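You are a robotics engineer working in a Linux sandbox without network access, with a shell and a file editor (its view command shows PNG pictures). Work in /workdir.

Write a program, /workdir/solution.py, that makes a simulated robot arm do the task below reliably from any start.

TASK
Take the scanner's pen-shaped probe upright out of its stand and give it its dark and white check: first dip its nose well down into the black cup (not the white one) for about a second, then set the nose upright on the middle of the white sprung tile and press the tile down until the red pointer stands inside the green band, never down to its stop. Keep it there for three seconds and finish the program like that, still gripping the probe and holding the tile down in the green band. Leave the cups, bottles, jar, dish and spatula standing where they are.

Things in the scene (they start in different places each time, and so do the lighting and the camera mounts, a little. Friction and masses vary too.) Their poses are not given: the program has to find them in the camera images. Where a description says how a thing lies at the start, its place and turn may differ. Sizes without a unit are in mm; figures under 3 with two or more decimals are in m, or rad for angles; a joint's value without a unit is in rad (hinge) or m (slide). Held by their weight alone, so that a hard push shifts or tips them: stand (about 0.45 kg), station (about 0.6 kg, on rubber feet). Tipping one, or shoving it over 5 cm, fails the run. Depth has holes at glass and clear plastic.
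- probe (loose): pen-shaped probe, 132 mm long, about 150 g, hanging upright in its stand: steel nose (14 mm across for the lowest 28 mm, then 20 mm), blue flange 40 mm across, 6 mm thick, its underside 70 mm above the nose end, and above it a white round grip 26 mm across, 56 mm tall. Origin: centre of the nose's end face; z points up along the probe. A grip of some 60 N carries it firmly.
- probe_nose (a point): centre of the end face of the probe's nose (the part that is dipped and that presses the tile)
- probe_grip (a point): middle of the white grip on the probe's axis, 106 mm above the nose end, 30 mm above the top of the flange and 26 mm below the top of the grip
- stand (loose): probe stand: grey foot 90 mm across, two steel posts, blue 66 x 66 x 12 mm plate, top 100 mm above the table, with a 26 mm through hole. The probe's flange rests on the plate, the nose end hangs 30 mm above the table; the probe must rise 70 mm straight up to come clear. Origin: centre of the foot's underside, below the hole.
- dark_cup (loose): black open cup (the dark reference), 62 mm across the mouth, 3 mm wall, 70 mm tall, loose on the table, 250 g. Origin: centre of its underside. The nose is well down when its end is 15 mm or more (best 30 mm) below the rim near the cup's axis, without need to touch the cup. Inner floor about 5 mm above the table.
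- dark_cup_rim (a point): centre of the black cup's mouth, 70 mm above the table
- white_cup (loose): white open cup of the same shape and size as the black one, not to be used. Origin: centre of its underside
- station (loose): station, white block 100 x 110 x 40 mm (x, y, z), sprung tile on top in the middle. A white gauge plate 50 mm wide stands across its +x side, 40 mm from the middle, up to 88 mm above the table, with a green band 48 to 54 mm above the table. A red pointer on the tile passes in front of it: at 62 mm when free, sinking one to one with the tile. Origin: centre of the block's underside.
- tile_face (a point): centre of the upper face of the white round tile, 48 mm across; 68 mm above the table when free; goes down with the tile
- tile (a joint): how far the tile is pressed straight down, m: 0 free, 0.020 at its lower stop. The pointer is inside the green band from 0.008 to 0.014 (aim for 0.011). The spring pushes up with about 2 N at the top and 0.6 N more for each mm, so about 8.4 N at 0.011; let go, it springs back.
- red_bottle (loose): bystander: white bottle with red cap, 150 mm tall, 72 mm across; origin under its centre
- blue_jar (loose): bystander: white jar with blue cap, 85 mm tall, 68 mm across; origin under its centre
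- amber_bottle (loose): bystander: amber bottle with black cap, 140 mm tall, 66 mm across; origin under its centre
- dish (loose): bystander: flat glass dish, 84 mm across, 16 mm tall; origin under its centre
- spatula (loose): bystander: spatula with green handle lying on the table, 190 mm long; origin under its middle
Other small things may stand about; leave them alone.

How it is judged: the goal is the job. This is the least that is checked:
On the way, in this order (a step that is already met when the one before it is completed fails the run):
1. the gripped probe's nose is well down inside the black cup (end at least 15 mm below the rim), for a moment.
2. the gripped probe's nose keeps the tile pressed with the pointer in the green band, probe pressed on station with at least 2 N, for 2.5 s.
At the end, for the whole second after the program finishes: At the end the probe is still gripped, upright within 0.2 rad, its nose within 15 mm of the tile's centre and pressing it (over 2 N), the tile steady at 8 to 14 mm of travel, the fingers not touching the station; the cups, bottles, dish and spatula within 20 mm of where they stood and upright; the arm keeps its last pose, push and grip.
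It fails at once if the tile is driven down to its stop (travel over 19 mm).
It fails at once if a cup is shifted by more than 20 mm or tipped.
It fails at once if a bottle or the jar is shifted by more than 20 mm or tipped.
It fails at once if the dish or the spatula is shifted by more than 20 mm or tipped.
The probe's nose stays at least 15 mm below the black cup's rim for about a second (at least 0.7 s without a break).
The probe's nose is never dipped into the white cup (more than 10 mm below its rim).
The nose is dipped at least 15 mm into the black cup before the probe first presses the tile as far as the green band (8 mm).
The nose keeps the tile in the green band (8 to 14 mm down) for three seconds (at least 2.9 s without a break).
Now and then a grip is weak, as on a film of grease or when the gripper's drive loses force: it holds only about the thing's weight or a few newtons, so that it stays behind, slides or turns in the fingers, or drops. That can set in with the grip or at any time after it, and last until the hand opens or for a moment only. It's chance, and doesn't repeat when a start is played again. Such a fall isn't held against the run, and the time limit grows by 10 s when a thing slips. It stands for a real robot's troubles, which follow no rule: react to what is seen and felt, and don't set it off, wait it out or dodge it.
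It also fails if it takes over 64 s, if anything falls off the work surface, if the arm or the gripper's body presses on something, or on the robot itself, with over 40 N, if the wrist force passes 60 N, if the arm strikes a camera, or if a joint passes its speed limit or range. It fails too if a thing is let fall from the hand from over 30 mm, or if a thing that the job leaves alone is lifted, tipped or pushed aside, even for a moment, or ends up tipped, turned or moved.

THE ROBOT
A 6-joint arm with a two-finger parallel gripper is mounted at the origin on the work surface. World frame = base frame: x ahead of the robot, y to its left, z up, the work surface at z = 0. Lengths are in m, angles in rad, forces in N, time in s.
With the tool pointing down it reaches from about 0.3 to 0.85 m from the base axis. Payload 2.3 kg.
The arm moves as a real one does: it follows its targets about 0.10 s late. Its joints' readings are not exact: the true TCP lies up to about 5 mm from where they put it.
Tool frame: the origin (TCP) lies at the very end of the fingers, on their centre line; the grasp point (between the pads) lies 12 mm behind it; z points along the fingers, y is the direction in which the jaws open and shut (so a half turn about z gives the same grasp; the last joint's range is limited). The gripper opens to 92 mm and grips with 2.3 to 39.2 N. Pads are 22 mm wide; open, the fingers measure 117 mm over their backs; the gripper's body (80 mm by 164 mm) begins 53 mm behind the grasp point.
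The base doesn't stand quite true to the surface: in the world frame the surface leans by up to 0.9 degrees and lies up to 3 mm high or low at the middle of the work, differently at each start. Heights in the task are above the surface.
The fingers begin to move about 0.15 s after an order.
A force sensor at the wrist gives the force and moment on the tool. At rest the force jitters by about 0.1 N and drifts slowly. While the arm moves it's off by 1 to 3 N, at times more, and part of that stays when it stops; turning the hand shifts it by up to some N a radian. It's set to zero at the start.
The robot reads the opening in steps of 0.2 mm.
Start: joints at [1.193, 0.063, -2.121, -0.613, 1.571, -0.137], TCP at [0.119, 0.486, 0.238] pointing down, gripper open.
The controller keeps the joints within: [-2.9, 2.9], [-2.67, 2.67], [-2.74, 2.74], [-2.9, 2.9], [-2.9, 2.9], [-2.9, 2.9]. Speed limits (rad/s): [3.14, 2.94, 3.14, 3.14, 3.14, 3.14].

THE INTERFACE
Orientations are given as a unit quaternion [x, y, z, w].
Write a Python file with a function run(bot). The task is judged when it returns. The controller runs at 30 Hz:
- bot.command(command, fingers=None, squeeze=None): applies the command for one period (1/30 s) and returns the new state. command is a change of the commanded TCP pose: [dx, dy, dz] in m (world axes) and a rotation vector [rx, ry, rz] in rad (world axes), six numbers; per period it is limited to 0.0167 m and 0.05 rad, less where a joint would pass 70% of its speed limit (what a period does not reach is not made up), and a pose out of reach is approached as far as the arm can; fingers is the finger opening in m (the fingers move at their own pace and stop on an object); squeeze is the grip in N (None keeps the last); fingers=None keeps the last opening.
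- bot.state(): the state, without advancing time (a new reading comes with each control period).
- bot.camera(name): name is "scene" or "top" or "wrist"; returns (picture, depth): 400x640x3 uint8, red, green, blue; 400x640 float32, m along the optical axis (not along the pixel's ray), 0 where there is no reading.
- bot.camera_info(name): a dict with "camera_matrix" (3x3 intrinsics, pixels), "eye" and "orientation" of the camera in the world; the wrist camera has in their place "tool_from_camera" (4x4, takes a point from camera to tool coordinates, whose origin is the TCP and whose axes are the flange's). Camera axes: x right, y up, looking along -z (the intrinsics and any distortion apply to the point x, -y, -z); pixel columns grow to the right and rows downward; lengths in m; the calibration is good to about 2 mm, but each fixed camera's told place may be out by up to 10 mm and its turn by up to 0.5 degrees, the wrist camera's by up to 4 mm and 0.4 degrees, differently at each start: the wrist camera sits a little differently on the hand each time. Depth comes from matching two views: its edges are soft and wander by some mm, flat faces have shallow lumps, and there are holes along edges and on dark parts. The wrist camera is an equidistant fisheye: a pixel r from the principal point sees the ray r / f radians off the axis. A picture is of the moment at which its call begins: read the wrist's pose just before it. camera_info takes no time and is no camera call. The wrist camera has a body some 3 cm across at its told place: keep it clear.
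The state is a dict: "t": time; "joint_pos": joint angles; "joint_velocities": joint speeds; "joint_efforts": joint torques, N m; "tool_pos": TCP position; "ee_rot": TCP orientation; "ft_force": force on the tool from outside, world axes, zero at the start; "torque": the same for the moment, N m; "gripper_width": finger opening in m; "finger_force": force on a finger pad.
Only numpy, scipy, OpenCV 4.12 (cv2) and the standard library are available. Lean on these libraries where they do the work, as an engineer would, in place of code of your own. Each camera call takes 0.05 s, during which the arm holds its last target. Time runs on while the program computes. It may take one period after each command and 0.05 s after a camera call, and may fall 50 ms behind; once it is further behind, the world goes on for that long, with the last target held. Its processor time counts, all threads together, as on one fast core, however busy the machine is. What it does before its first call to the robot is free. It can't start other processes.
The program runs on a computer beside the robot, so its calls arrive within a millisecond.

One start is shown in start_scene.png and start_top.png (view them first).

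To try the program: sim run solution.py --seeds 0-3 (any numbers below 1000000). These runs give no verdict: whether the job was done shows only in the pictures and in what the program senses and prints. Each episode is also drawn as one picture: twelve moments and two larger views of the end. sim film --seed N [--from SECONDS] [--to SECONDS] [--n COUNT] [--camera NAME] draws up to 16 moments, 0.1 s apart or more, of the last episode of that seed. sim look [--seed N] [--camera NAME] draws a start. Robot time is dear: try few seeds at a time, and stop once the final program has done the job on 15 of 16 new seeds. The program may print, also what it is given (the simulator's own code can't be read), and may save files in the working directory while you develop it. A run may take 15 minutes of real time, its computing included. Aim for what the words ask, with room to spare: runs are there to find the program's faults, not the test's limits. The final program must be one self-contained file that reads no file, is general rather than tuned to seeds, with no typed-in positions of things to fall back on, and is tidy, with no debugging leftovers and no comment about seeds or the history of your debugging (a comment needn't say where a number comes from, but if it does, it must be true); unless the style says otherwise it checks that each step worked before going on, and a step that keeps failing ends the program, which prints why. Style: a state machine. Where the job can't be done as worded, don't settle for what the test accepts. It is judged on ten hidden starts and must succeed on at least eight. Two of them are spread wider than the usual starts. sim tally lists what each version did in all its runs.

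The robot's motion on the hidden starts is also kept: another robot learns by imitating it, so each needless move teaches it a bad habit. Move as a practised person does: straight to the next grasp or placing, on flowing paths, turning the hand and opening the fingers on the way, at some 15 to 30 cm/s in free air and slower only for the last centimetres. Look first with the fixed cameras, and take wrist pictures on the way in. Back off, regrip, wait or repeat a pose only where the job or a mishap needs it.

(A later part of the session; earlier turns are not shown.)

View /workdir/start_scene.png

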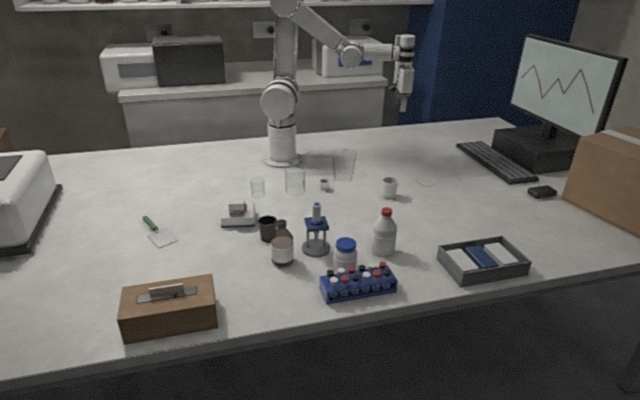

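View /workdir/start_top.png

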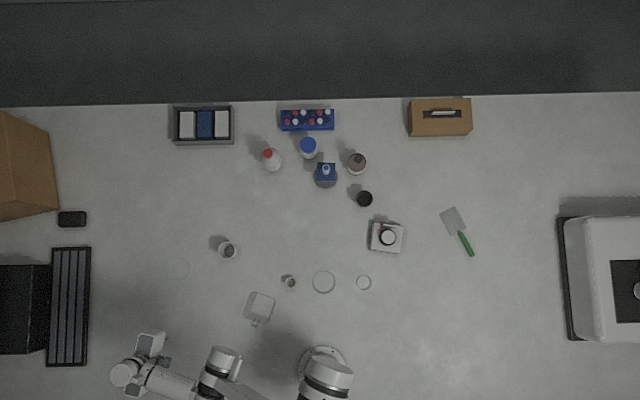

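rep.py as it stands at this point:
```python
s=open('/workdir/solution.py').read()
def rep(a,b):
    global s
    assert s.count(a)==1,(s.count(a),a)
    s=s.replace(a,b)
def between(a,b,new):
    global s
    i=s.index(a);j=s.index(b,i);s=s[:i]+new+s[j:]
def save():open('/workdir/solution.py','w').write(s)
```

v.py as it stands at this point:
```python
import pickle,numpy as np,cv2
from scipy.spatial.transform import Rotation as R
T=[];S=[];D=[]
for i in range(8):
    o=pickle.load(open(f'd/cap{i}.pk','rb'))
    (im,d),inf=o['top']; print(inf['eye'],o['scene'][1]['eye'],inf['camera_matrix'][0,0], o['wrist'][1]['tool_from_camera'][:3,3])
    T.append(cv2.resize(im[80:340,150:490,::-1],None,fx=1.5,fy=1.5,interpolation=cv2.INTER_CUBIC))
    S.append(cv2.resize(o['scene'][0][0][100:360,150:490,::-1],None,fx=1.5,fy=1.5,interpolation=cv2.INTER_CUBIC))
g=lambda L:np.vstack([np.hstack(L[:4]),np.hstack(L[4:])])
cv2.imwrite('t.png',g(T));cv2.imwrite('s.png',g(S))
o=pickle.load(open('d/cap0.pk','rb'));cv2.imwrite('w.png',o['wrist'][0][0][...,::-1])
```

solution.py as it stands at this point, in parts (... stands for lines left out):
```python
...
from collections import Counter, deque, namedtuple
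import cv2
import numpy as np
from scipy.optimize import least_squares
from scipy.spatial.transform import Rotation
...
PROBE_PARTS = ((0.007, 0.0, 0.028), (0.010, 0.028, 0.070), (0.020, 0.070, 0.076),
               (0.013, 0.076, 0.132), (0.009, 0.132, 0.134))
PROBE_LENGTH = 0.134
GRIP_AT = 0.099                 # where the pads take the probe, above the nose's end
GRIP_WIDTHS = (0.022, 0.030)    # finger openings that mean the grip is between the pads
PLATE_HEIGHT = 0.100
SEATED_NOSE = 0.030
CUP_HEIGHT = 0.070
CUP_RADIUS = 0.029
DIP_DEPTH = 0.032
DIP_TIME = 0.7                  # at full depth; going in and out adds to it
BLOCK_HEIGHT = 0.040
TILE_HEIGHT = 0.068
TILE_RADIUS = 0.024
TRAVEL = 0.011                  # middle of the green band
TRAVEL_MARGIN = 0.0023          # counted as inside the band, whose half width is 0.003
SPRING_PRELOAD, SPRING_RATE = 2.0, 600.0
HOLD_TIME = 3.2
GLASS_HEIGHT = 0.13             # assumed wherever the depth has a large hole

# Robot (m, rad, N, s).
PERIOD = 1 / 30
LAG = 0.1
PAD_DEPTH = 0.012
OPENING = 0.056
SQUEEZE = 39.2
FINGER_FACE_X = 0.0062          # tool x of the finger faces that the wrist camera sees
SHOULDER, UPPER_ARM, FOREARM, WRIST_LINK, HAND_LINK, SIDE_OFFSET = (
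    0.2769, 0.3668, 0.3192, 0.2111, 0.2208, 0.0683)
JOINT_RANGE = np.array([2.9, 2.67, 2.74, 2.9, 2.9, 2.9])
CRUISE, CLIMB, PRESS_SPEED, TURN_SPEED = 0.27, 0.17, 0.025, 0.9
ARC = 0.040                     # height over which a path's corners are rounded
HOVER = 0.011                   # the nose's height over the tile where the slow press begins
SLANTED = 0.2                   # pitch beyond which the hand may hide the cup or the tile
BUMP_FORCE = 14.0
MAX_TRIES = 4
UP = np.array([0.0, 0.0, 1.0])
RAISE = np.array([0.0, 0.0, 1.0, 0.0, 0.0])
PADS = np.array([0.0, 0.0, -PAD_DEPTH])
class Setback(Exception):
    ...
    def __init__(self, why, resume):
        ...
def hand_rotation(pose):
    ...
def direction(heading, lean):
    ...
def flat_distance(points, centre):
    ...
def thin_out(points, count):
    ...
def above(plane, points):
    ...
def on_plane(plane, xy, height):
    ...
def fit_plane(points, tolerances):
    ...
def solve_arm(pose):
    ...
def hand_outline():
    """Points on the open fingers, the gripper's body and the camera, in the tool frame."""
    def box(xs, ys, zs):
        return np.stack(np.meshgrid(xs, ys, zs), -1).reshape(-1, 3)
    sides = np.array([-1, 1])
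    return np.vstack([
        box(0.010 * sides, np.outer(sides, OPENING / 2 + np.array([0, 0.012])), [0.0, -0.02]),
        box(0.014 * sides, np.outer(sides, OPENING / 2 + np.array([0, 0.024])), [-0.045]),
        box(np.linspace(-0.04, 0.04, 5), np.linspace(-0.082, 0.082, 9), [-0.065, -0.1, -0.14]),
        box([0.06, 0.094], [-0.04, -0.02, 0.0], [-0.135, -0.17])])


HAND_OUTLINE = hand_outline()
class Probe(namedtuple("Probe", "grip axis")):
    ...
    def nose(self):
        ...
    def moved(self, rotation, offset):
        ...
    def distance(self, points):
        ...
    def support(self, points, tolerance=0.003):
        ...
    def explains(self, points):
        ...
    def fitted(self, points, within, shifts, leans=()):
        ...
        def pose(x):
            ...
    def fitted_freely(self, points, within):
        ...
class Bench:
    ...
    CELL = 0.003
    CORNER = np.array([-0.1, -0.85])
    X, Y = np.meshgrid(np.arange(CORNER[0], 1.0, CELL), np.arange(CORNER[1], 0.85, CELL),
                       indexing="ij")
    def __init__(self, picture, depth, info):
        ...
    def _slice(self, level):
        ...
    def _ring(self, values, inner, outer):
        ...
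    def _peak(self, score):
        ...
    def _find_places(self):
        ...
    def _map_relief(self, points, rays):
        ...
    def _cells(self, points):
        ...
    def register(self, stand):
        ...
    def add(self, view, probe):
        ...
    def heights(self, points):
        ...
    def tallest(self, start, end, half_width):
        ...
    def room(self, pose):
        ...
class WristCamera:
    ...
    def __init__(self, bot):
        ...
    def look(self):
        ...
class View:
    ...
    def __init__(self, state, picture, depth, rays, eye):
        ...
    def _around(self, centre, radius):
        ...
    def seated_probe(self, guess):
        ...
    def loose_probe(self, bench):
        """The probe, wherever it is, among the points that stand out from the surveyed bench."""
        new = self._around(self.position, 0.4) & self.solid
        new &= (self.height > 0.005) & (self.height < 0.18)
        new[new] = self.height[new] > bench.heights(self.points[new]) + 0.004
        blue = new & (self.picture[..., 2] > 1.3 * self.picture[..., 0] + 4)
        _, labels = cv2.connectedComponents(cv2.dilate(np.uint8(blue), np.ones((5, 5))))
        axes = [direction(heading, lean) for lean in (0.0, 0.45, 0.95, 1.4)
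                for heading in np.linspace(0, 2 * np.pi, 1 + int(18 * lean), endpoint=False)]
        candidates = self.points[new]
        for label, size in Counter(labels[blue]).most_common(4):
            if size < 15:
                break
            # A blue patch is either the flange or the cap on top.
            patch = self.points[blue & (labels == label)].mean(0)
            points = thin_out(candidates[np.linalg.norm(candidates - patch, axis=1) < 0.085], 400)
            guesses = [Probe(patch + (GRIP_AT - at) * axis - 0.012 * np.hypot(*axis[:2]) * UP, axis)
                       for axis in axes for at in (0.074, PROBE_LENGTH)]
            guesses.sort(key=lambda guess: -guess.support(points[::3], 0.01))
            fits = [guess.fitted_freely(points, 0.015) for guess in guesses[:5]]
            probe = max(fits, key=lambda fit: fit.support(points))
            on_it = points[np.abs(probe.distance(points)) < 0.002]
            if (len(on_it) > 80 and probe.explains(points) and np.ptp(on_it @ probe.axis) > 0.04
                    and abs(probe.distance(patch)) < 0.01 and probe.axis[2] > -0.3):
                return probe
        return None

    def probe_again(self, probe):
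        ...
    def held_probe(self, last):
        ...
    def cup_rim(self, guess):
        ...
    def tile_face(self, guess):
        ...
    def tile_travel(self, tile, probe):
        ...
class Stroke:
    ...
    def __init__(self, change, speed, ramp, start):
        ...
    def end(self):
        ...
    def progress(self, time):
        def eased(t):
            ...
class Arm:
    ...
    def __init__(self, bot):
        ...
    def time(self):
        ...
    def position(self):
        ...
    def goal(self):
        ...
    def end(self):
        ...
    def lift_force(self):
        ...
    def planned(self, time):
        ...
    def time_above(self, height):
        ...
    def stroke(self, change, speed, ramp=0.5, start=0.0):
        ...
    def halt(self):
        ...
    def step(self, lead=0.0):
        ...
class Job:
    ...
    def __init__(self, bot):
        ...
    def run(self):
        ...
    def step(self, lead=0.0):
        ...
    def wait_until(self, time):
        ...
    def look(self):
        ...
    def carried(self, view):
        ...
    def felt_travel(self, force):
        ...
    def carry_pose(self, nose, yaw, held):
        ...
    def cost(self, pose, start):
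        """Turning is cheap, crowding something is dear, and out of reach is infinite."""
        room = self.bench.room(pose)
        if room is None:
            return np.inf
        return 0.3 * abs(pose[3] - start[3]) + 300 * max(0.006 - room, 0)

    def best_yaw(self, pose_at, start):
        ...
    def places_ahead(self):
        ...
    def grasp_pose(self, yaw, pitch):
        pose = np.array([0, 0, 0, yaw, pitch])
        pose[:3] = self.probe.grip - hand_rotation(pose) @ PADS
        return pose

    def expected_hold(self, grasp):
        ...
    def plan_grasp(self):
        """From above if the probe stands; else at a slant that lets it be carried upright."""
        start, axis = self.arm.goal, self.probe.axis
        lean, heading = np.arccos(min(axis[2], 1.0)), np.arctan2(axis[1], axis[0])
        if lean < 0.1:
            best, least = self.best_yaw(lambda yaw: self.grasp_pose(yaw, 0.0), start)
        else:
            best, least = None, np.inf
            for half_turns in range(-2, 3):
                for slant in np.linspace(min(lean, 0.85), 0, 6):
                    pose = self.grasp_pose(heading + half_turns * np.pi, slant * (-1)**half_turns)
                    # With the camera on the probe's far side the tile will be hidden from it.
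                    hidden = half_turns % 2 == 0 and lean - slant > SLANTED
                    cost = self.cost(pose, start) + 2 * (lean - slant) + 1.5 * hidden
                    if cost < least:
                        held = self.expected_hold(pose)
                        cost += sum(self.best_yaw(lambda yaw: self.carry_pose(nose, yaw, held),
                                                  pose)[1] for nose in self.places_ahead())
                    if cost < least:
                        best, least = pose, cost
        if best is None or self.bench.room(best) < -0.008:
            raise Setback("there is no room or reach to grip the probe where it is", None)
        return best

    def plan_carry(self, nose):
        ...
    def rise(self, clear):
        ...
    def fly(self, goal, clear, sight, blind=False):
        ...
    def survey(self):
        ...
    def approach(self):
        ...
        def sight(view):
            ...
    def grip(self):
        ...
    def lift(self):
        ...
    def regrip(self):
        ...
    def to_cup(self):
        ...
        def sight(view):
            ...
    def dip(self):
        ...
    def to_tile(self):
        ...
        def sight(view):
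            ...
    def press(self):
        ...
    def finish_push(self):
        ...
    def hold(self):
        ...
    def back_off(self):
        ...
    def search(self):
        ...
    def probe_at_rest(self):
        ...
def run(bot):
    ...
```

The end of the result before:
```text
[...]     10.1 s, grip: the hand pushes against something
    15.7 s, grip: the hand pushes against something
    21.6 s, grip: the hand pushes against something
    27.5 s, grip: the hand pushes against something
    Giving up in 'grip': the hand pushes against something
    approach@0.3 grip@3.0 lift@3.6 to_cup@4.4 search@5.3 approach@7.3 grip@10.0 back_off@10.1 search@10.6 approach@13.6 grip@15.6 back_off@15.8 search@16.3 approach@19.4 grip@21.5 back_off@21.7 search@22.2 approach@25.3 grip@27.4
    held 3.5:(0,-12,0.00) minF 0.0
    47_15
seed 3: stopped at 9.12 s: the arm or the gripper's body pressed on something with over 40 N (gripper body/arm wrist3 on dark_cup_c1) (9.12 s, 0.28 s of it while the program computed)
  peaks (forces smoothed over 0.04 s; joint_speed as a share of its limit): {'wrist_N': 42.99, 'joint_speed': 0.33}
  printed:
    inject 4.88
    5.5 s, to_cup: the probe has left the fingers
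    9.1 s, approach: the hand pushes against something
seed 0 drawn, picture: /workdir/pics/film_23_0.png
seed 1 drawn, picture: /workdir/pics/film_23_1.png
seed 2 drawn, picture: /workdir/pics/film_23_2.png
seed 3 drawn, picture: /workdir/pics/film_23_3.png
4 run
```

```bash
cd /workdir; sim film --seed 2 --from 8.6 --to 10.2 --n 4 --camera scene;  sim film --seed 2 --from 7.2 --to 10.2 --n 6 --camera wrist; sim film --seed 2 --from 10 --to 10.1 --n 1 --camera top; python - <<'E'
import cv2,numpy as np
cv2.imwrite('t.png',np.hstack([cv2.imread(f'pics/film_23_{k}.png')[675:] for k in(0,)]))
cv2.imwrite('t.png',np.vstack([cv2.imread(f'pics/film_23_{k}.png')[675:] for k in(0,1,3)]))
E
```

View /workdir/t.png

```text
picture: /workdir/pics/part_2_2.png
picture: /workdir/pics/part_3_2.png
picture: /workdir/pics/part_4_2.png
```

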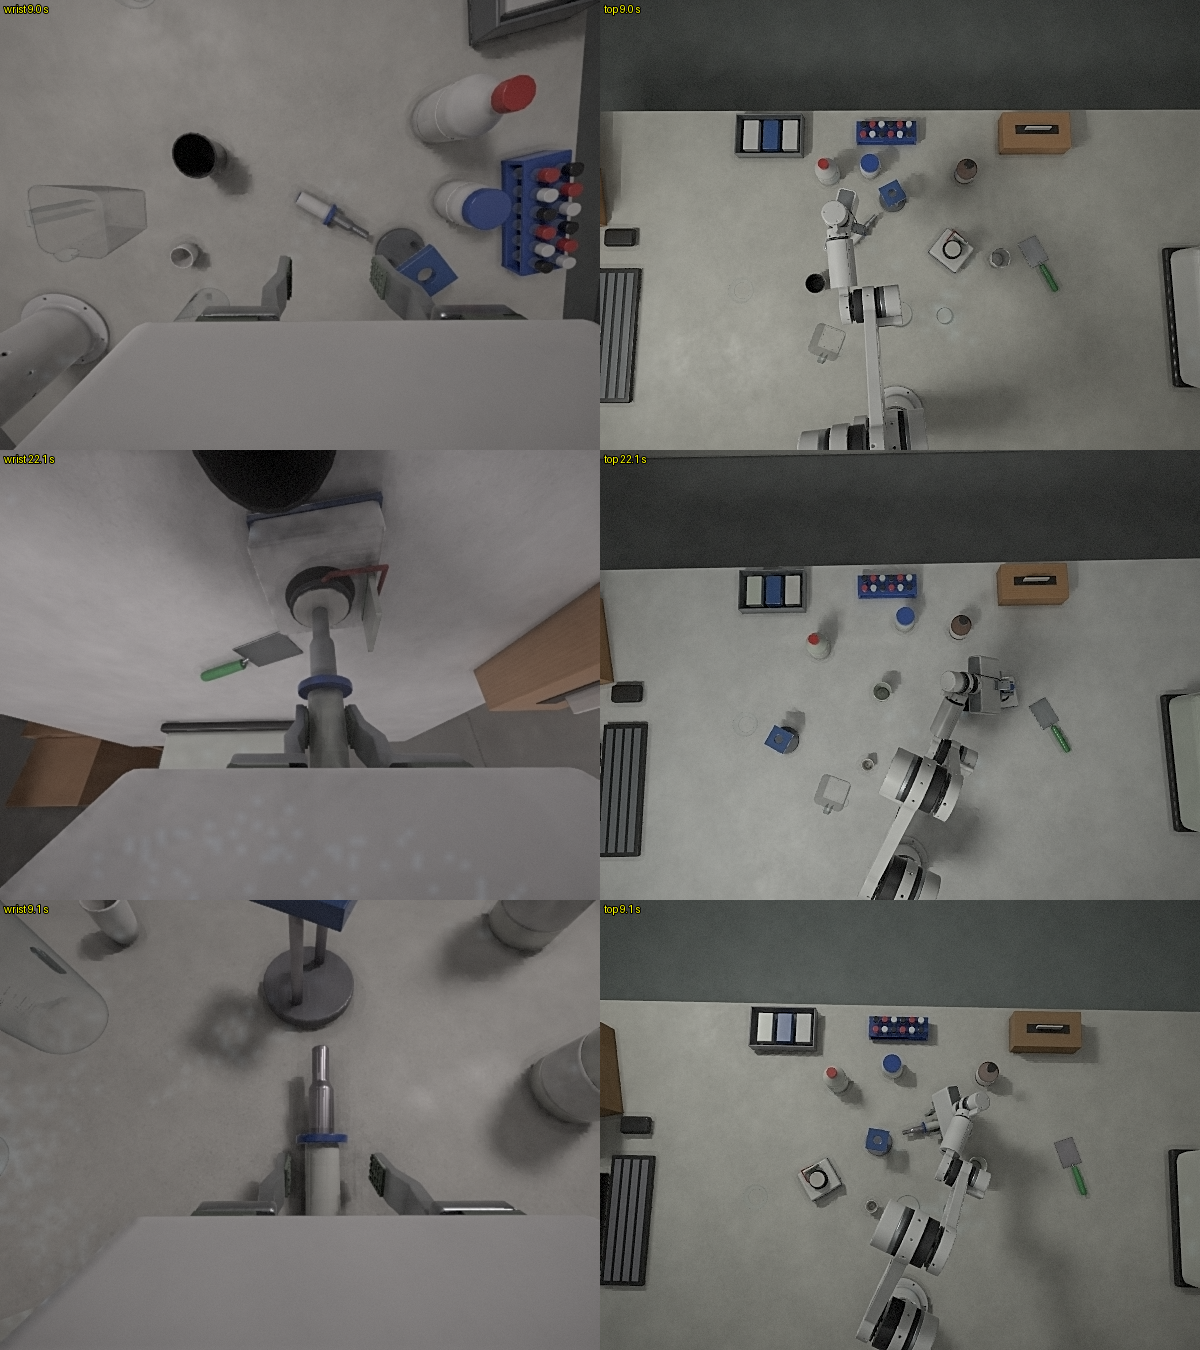

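View /workdir/pics/part_3_2.png

View /workdir/pics/part_2_2.png

```bash
cd /workdir; cat > rp.py <<'E'
import pickle,numpy as np,cv2,sys,time
import solution as S
np.set_printoptions(precision=3,suppress=True,linewidth=170)
class B:
    def __init__(s,o):s.o=o;s.k=0
    def camera_info(s,n):return s.o['winf']
    def state(s):return s.o['pics'][s.k][2]
    def camera(s,n):return s.o['pics'][s.k][3:]
def load(f):
    o=pickle.load(open(f'd/r_{f}.pk','rb'));bot=B(o);j=S.Job(bot);b=j.bench=S.Bench(*o['pics'][1][3:],o['tinf'])
    for k,p in enumerate(o['pics'][2:],2):
        bot.k=k;v=j.camera.look()
        if p[1]=='approach':
            q=v.seated_probe(b.stand)
            if q:b.register(q.grip);b.plane=v.plane
        if p[1]=='search' and (k+1==len(o['pics']) or o['pics'][k+1][1]!='search'):
            j.probe=v.loose_probe(b);b.plane=v.plane
            if j.probe:b.add(v,j.probe)
            break
    j.cup=S.on_plane(b.plane,b.cup,.07);j.tile=S.on_plane(b.plane,b.tile,.068);j.arm.origin[:3]=v.position
    return o,j,v
if __name__=='__main__':
  for f in sys.argv[1:]:
    o,j,v=load(f);b=j.bench;print(f,j.probe,'cup',j.cup,'tile',j.tile,'stand',b.stand)
    a=j.probe.axis;lean,hd=np.arccos(a[2]),np.arctan2(a[1],a[0])
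    for ht in(-1,0,1):
        for sl in np.linspace(min(lean,.85),0,6):
            p=j.grasp_pose(hd+ht*np.pi,sl*(-1)**ht);r=b.room(p);h=j.expected_hold(p)
            if r is not None:print(ht,p,round(r,3),S.solve_arm(p)[0],[round(j.best_yaw(lambda y:j.carry_pose(n,y,h),p)[1],2) for n in j.places_ahead()])
    for i,l in enumerate(o['log']):
        if l[0]=='back_off' and o['log'][i-1][0]!='back_off':
            for m in o['log'][i-3:i+2]:print(m[2]['tool_pos'],S.Rotation.from_quat(m[2]['ee_rot']).as_euler('xyz'),m[2]['ft_force'],m[2]['torque'],m[2]['gripper_width'])
            break
E
python rp.py 69_1; python - <<'E'
import pickle
o=pickle.load(open('/workdir/d/r_47_15.pk','rb'));print([p[1] for p in o['pics']])
import numpy as np;np.set_printoptions(precision=3,suppress=True,linewidth=170)
from scipy.spatial.transform import Rotation
for i,l in enumerate(o['log']):
        if l[0]=='back_off' and o['log'][i-1][0]!='back_off':
            for m in o['log'][i-3:i+2]:print(m[2]['tool_pos'],Rotation.from_quat(m[2]['ee_rot']).as_euler('xyz'),m[2]['ft_force'],m[2]['torque'],m[2]['joint_pos'])
            break
E
```

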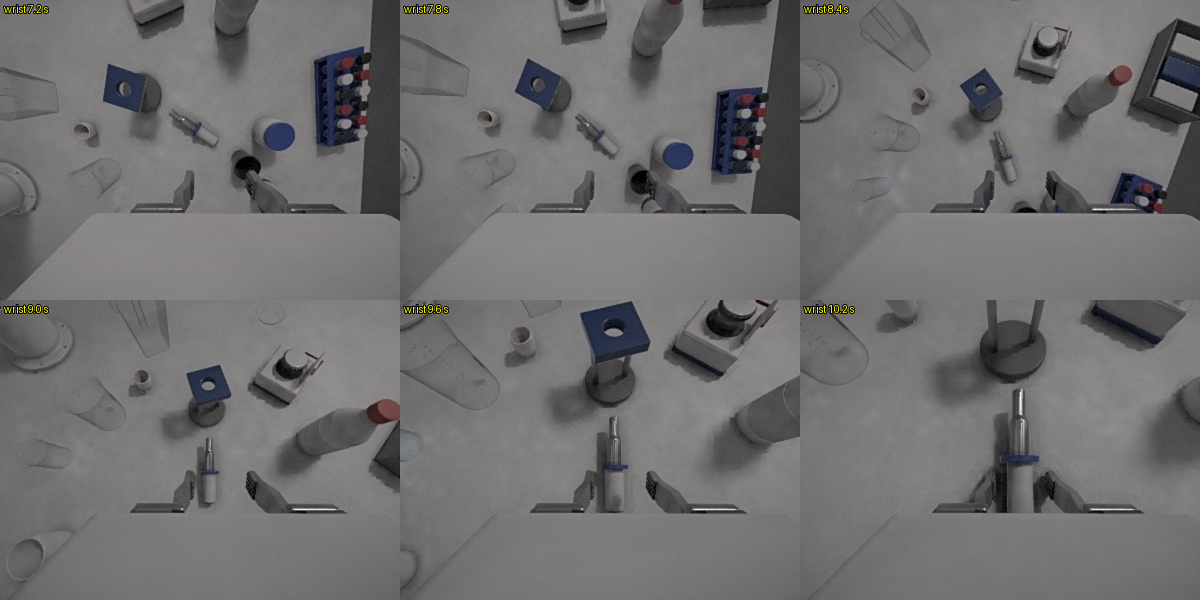

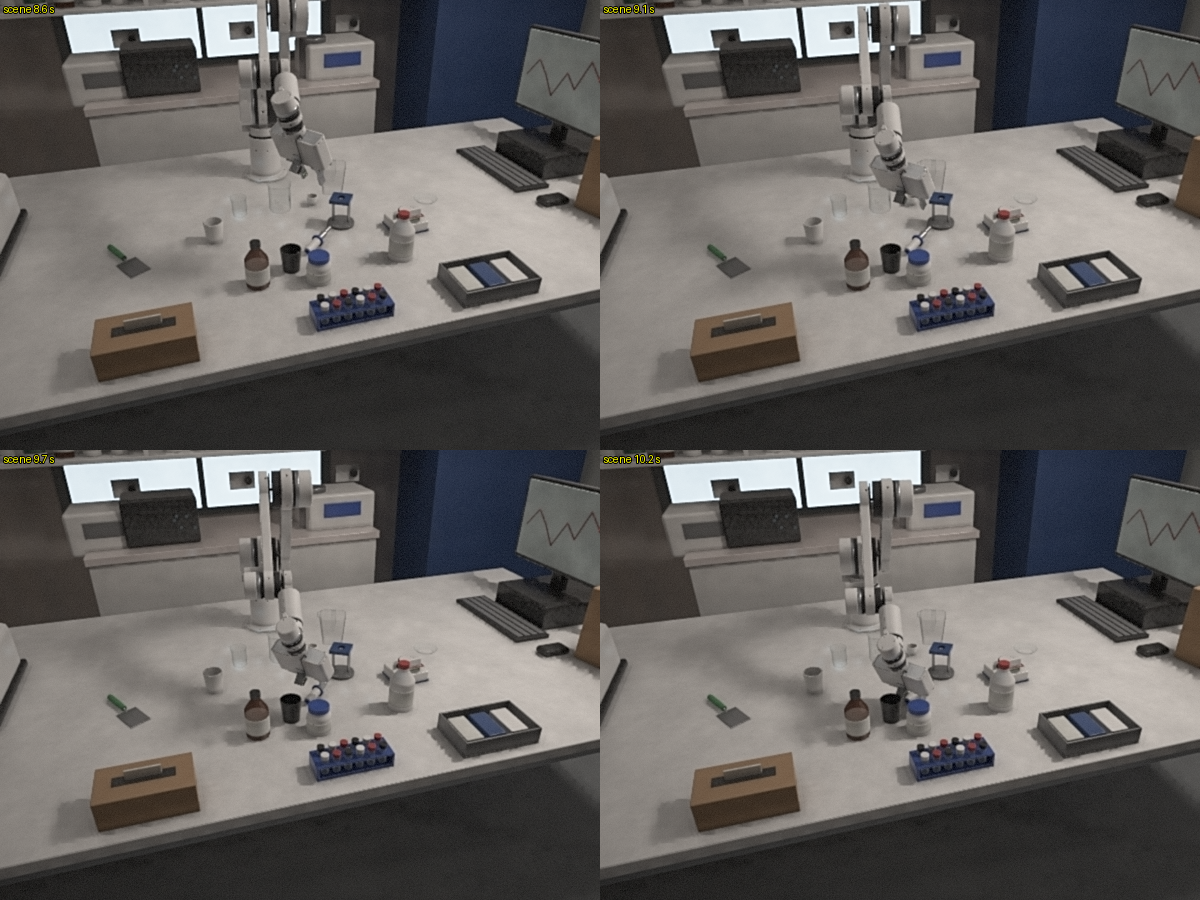

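```text
69_1 Probe(grip=array([0.77 , 0.08 , 0.058]), axis=array([ 0.106, -0.025,  0.994])) cup [0.415 0.249 0.078] tile [ 0.517 -0.177  0.072] stand [0.688 0.006]
0 [ 0.769  0.08   0.046 -0.229  0.109] -0.05 [ 0.008  1.039 -1.114 -0.475  1.596  0.235] [np.float64(0.0), np.float64(0.0)]
0 [ 0.769  0.08   0.046 -0.229  0.087] -0.05 [ 0.009  1.033 -1.14  -0.518  1.591  0.237] [np.float64(0.0), np.float64(0.0)]
0 [ 0.769  0.08   0.046 -0.229  0.066] -0.05 [ 0.011  1.029 -1.166 -0.56   1.586  0.239] [np.float64(0.0), np.float64(0.0)]
0 [ 0.769  0.08   0.046 -0.229  0.044] -0.05 [ 0.012  1.026 -1.19  -0.602  1.581  0.24 ] [np.float64(0.0), np.float64(0.0)]
0 [ 0.77   0.08   0.046 -0.229  0.022] -0.049 [ 0.014  1.023 -1.213 -0.644  1.576  0.242] [np.float64(0.0), np.float64(0.0)]
0 [ 0.77   0.08   0.046 -0.229  0.   ] -0.049 [ 0.015  1.021 -1.235 -0.685  1.571  0.243] [np.float64(0.0), np.float64(0.0)]
['', 'survey', 'approach', 'approach', 'grip', 'lift', 'lift', 'to_cup', 'search', 'search', 'search', 'search', 'approach', 'search', 'search', 'approach', 'search', 'search', 'search', 'approach', 'search', 'search', 'search', 'approach']
[0.59  0.026 0.01 ] [-3.14  -0.514  2.299] [-0.039  1.459  0.327] [-0.222 -0.157  0.005] [-0.185  0.801 -1.641 -0.45   1.874 -2.55 ]
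[0.59  0.026 0.008] [-3.14  -0.513  2.299] [-0.171  0.035  0.769] [-0.155 -0.092  0.034] [-0.185  0.804 -1.641 -0.454  1.874 -2.55 ]
[0.591 0.026 0.007] [-3.141 -0.513  2.301] [-13.054  -2.036  23.718] [1.411 3.119 1.227] [-0.185  0.806 -1.641 -0.457  1.874 -2.551]
[0.591 0.026 0.007] [ 3.141 -0.512  2.301] [-21.129  -2.346  33.826] [2.02  5.023 1.818] [-0.185  0.807 -1.641 -0.458  1.875 -2.551]
[0.591 0.026 0.007] [ 3.141 -0.512  2.302] [-14.63    0.564  24.52 ] [1.797 3.439 1.271] [-0.185  0.807 -1.641 -0.458  1.875 -2.551]
```

```bash
cd /workdir; cat > hs.py <<'E'
import pickle,numpy as np,cv2
from scipy.spatial.transform import Rotation as R
import solution as S
def cloud(d,inf):
    K=inf['camera_matrix'];v,u=np.mgrid[:400,:640]
    p=np.stack([(u-K[0,2])/K[0,0]*d,-(v-K[1,2])/K[1,1]*d,-d],-1)
    g=cv2.morphologyEx(d,cv2.MORPH_GRADIENT,np.ones((3,3)))
    return (p@R.from_quat(inf['orientation']).as_matrix().T+inf['eye'])[(d>0)&(g<.05)]
c=np.full((800,1800,3),255,'u1')
for k in range(3):
  for g in range(-150,151,50):cv2.line(c,(300+600*k+2*g,0),(300+600*k+2*g,800),(220,220,220))
for g in range(0,800,100):cv2.line(c,(0,g),(1800,g),(220,220,220))
def put(Q,col,r=1):
    for p in Q*2000:
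        cv2.circle(c,(int(300+p[0]),int(700+p[2])),r,col,-1);cv2.circle(c,(int(900+p[1]),int(700+p[2])),r,col,-1)
        if p[2]>-420:cv2.circle(c,(int(1500+p[0]),int(400+p[1])),r,col,-1)
for i in range(8):
    o=pickle.load(open(f'd/cap{i}.pk','rb'));s=o['state']
    for n,col in(('scene',(255,0,0)),('top',(0,160,0))):
        Q=(cloud(o[n][0][1],o[n][1])-s['tool_pos'])@R.from_quat(s['ee_rot']).as_matrix()
        put(Q[(abs(Q[:,:2]).max(1)<.14)&(Q[:,2]<.02)&(Q[:,2]>-.35)],col)
put(S.HAND_OUTLINE,(0,0,255),4)
cv2.imwrite('t.png',c)
E
python hs.py
```

View /workdir/t.png

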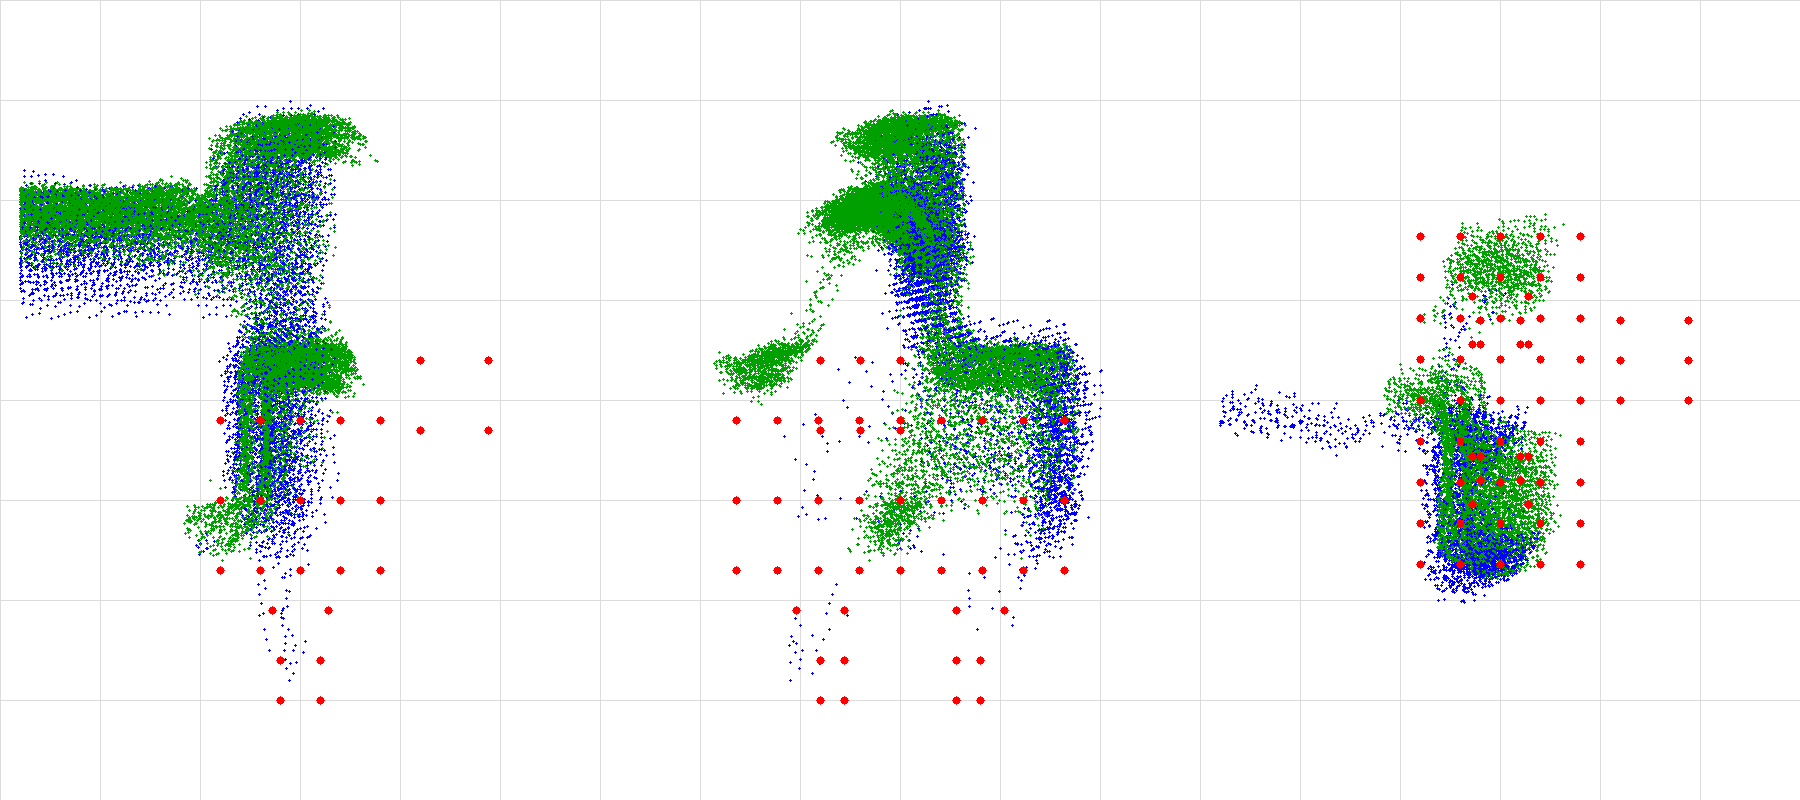

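```bash
cd /workdir; python - <<'E'
from rep import *
between("        box(np.linspace(-0.04, 0.04, 5)","\n\n\nHAND_OUTLINE",'''        box([-0.036, 0.0, 0.03], np.linspace(-0.086, 0.086, 9), np.linspace(-0.065, -0.18, 6)),
        box([-0.06], np.linspace(-0.04, 0.04, 5), np.linspace(-0.065, -0.125, 4)),
        box(0.035 * sides, [-0.035, 0.0, 0.035], np.linspace(-0.2, -0.29, 4)),
        box([0.06, 0.094], [-0.04, -0.02, 0.0], [-0.13, -0.17])])''')
rep('"""Points on the open fingers, the gripper\'s body and the camera, in the tool frame."""','"""Points on the open fingers, the body, its bulge, the wrist and the camera (tool frame)."""')
rep("OPENING = 0.056","OPENING = 0.050")
rep("bench.heights(self.points[new]) + 0.004","bench.heights(self.points[new]) + 0.006")
rep("        candidates = self.points[new]\n","        candidates, standing = self.points[new], self.points[self.solid & (self.height > 0.005)]\n")
rep('''            if (len(on_it) > 80 and probe.explains(points) and np.ptp(on_it @ probe.axis) > 0.04
                    and abs(probe.distance(patch)) < 0.01 and probe.axis[2] > -0.3):
                return probe
''','''            if (len(on_it) > 80 and np.ptp(np.percentile(on_it @ probe.axis, [3, 97])) > 0.04
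                    and abs(probe.distance(patch)) < 0.01 and probe.axis[2] > -0.3
                    and probe.explains(standing)):
                return probe
''')
rep('''        pose[:3] = self.probe.grip - hand_rotation(pose) @ PADS
        return pose''','''        rotation = hand_rotation(pose)
        pose[:3] = self.probe.grip - rotation @ PADS
        # A lying probe is taken with the pads' lower half, to keep the fingertips off the table.
        lowest_corner = above(self.bench.plane, pose[:3]) - 0.011 * abs(np.sin(pitch))
        pose[2] += max(0.0075 - lowest_corner, 0.0)
        return pose''')
rep("if best is None or self.bench.room(best) < -0.008:","if best is None or (not self.in_stand and self.bench.room(best) < 0.002):")
rep('''        return 0.3 * abs(pose[3] - start[3]) + 300 * max(0.006 - room, 0)''','''        return 0.3 * abs(pose[3] - start[3]) + 1000 * max(0.006 - room, 0)''')
save()
E
python rp.py 69_1 47_15 40_37 56_-29
```

```text
69_1 Probe(grip=array([0.593, 0.094, 0.026]), axis=array([ 0.722, -0.692, -0.003])) cup [0.415 0.249 0.078] tile [ 0.517 -0.177  0.072] stand [0.688 0.006]
0 [ 0.586  0.1    0.022 -0.764  0.85 ] -0.068 [-0.118  0.915 -1.296  0.097  2.04   0.462] [np.float64(0.0), np.float64(0.0)]
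0 [ 0.587  0.099  0.021 -0.764  0.68 ] -0.043 [-0.095  0.836 -1.484 -0.184  1.971  0.551] [np.float64(0.0), np.float64(0.15)]
0 [ 0.589  0.098  0.019 -0.764  0.51 ] -0.019 [-0.068  0.787 -1.639 -0.449  1.889  0.631] [np.float64(0.0), np.float64(0.22)]
0 [ 0.59   0.097  0.018 -0.764  0.34 ] 0.003 [-0.035  0.766 -1.766 -0.703  1.795  0.7  ] [np.float64(0.08), np.float64(0.38)]
0 [ 0.591  0.095  0.016 -0.764  0.17 ] 0.008 [ 0.002  0.773 -1.869 -0.948  1.688  0.759] [np.float64(0.82), np.float64(0.38)]
0 [ 0.593  0.094  0.014 -0.764  0.   ] 0.008 [ 0.043  0.807 -1.948 -1.184  1.571  0.807] [inf, np.float64(102.64)]
1 [ 0.586  0.1    0.022  2.377 -0.85 ] -0.086 [-0.118  0.915 -1.296  0.097  2.04  -2.679] [np.float64(0.0), np.float64(0.0)]
1 [ 0.587  0.099  0.021  2.377 -0.68 ] -0.072 [-0.095  0.836 -1.484 -0.184  1.971 -2.59 ] [np.float64(0.0), np.float64(0.15)]
1 [ 0.589  0.098  0.019  2.377 -0.51 ] -0.059 [-0.068  0.787 -1.639 -0.449  1.889 -2.511] [np.float64(0.0), np.float64(0.22)]
1 [ 0.59   0.097  0.018  2.377 -0.34 ] -0.028 [-0.035  0.766 -1.766 -0.703  1.795 -2.442] [np.float64(0.08), np.float64(0.38)]
1 [ 0.591  0.095  0.016  2.377 -0.17 ] 0.008 [ 0.002  0.773 -1.869 -0.948  1.688 -2.383] [np.float64(0.38), np.float64(0.38)]
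1 [ 0.593  0.094  0.014  2.377 -0.   ] 0.008 [ 0.043  0.807 -1.948 -1.184  1.571 -2.334] [np.float64(0.38), np.float64(0.45)]
47_15 Probe(grip=array([0.597, 0.021, 0.016]), axis=array([ 0.662, -0.74 , -0.123])) cup [ 0.67  -0.067  0.069] tile [0.559 0.353 0.07 ] stand [0.472 0.152]
0 [ 0.591  0.027  0.015 -0.841  0.85 ] -0.039 [-0.233  0.931 -1.28   0.111  2.014  0.43 ] [np.float64(0.0), np.float64(0.0)]
0 [ 0.592  0.026  0.014 -0.841  0.68 ] -0.014 [-0.212  0.849 -1.474 -0.174  1.95   0.515] [np.float64(0.08), np.float64(0.0)]
0 [ 0.593  0.025  0.012 -0.841  0.51 ] 0.007 [-0.186  0.798 -1.635 -0.445  1.873  0.591] [np.float64(0.22), np.float64(0.0)]
0 [ 0.594  0.024  0.011 -0.841  0.34 ] 0.007 [-0.155  0.777 -1.768 -0.707  1.784  0.657] [np.float64(4.63), np.float64(0.15)]
0 [ 0.595  0.022  0.009 -0.841  0.17 ] 0.007 [-0.12   0.785 -1.875 -0.962  1.683  0.714] [np.float64(118.52), np.float64(88.75)]
0 [ 0.597  0.021  0.007 -0.841  0.   ] 0.007 [-0.08   0.823 -1.957 -1.209  1.571  0.761] [np.float64(151.0), np.float64(122.26)]
1 [ 0.591  0.027  0.015  2.301 -0.85 ] -0.057 [-0.233  0.931 -1.28   0.111  2.014 -2.711] [np.float64(0.0), np.float64(0.0)]
1 [ 0.592  0.026  0.014  2.301 -0.68 ] -0.043 [-0.212  0.849 -1.474 -0.174  1.95  -2.627] [np.float64(0.08), np.float64(0.0)]
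1 [ 0.593  0.025  0.012  2.301 -0.51 ] -0.03 [-0.186  0.798 -1.635 -0.445  1.873 -2.551] [np.float64(0.22), np.float64(0.08)]
1 [ 0.594  0.024  0.011  2.301 -0.34 ] 0.001 [-0.155  0.777 -1.768 -0.707  1.784 -2.484] [np.float64(0.3), np.float64(0.15)]
1 [ 0.595  0.022  0.009  2.301 -0.17 ] 0.007 [-0.12   0.785 -1.875 -0.962  1.683 -2.428] [np.float64(88.44), inf]
1 [ 0.597  0.021  0.007  2.301 -0.   ] 0.007 [-0.08   0.823 -1.957 -1.209  1.571 -2.381] [inf, inf]
[0.59  0.026 0.01 ] [-3.14  -0.514  2.299] [-0.039  1.459  0.327] [-0.222 -0.157  0.005] 0.056025
[0.59  0.026 0.008] [-3.14  -0.513  2.299] [-0.171  0.035  0.769] [-0.155 -0.092  0.034] 0.056025
[0.591 0.026 0.007] [-3.141 -0.513  2.301] [-13.054  -2.036  23.718] [1.411 3.119 1.227] 0.056025
[0.591 0.026 0.007] [ 3.141 -0.512  2.301] [-21.129  -2.346  33.826] [2.02  5.023 1.818] 0.056025
[0.591 0.026 0.007] [ 3.141 -0.512  2.302] [-14.63    0.564  24.52 ] [1.797 3.439 1.271] 0.055349999999999996
40_37 Probe(grip=array([0.439, 0.194, 0.02 ]), axis=array([ 0.23 , -0.965, -0.127])) cup [ 0.506 -0.212  0.074] tile [ 0.533 -0.332  0.072] stand [0.401 0.373]
0 [ 0.437  0.203  0.019 -1.337  0.85 ] 0.008 [-0.056  0.736 -2.326 -1.176  2.374  1.146] [np.float64(0.08), np.float64(0.08)]
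0 [ 0.437  0.202  0.018 -1.337  0.68 ] 0.008 [-0.004  0.738 -2.356 -1.336  2.228  1.269] [np.float64(0.08), np.float64(0.0)]
0 [ 0.438  0.2    0.017 -1.337  0.51 ] 0.008 [ 0.058  0.735 -2.371 -1.438  2.072  1.369] [np.float64(0.15), np.float64(0.0)]
0 [ 0.438  0.198  0.015 -1.337  0.34 ] 0.007 [ 0.126  0.731 -2.374 -1.496  1.909  1.456] [np.float64(0.22), np.float64(0.3)]
0 [ 0.439  0.196  0.013 -1.337  0.17 ] 0.007 [ 0.199  0.728 -2.367 -1.518  1.741  1.535] [np.float64(120.99), np.float64(91.65)]
0 [ 0.439  0.194  0.011 -1.337  0.   ] 0.007 [ 0.274  0.728 -2.351 -1.508  1.571  1.611] [inf, np.float64(120.11)]
1 [ 0.437  0.203  0.019  1.805 -0.85 ] 0.008 [-0.056  0.736 -2.326 -1.176  2.374 -1.996] [np.float64(0.08), np.float64(0.08)]
1 [ 0.437  0.202  0.018  1.805 -0.68 ] 0.008 [-0.004  0.738 -2.356 -1.336  2.228 -1.873] [np.float64(0.08), np.float64(0.0)]
1 [ 0.438  0.2    0.017  1.805 -0.51 ] 0.008 [ 0.058  0.735 -2.371 -1.438  2.072 -1.772] [np.float64(0.15), np.float64(0.0)]
1 [ 0.438  0.198  0.015  1.805 -0.34 ] 0.007 [ 0.126  0.731 -2.374 -1.496  1.909 -1.685] [np.float64(0.22), np.float64(0.3)]
1 [ 0.439  0.196  0.013  1.805 -0.17 ] 0.007 [ 0.199  0.728 -2.367 -1.518  1.741 -1.606] [np.float64(0.22), np.float64(1.2)]
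1 [ 0.439  0.194  0.011  1.805 -0.   ] 0.007 [ 0.274  0.728 -2.351 -1.508  1.571 -1.531] [np.float64(0.22), np.float64(120.11)]
56_-29 Probe(grip=array([0.519, 0.128, 0.015]), axis=array([-0.836, -0.534, -0.129])) cup [0.482 0.143 0.069] tile [0.521 0.029 0.066] stand [ 0.557 -0.286]
0 [ 0.526  0.133  0.015 -2.573  0.85 ] -0.118 [-0.065  1.493 -2.097 -2.761  2.031  2.69 ] [np.float64(0.08), np.float64(0.0)]
0 [ 0.525  0.132  0.013 -2.573  0.68 ] -0.075 [-0.028  1.34  -2.208 -2.566  1.931  2.656] [np.float64(0.08), np.float64(0.0)]
0 [ 0.524  0.131  0.012 -2.573  0.51 ] -0.062 [ 0.011  1.174 -2.271 -2.317  1.832  2.643] [np.float64(0.15), np.float64(0.08)]
0 [ 0.522  0.13   0.01  -2.573  0.34 ] -0.062 [ 0.048  1.01  -2.284 -2.021  1.737  2.646] [np.float64(0.3), np.float64(0.22)]
0 [ 0.521  0.129  0.008 -2.573  0.17 ] -0.062 [ 0.082  0.87  -2.249 -1.699  1.65   2.661] [inf, inf]
0 [ 0.519  0.128  0.006 -2.573  0.   ] -0.063 [ 0.113  0.771 -2.171 -1.371  1.571  2.687] [np.float64(17.5), np.float64(7.44)]
1 [ 0.526  0.133  0.015  0.568 -0.85 ] -0.118 [-0.065  1.493 -2.097 -2.761  2.031 -0.451] [np.float64(0.0), np.float64(0.0)]
1 [ 0.525  0.132  0.013  0.568 -0.68 ] -0.075 [-0.028  1.34  -2.208 -2.566  1.931 -0.485] [np.float64(0.0), np.float64(0.0)]
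1 [ 0.524  0.131  0.012  0.568 -0.51 ] -0.062 [ 0.011  1.174 -2.271 -2.317  1.832 -0.499] [np.float64(0.0), np.float64(0.0)]
1 [ 0.522  0.13   0.01   0.568 -0.34 ] -0.062 [ 0.048  1.01  -2.284 -2.021  1.737 -0.496] [np.float64(0.0), np.float64(0.0)]
1 [ 0.521  0.129  0.008  0.568 -0.17 ] -0.062 [ 0.082  0.87  -2.249 -1.699  1.65  -0.48 ] [np.float64(0.15), np.float64(0.15)]
1 [ 0.519  0.128  0.006  0.568 -0.   ] -0.063 [ 0.113  0.771 -2.171 -1.371  1.571 -0.455] [np.float64(0.22), np.float64(0.52)]
```

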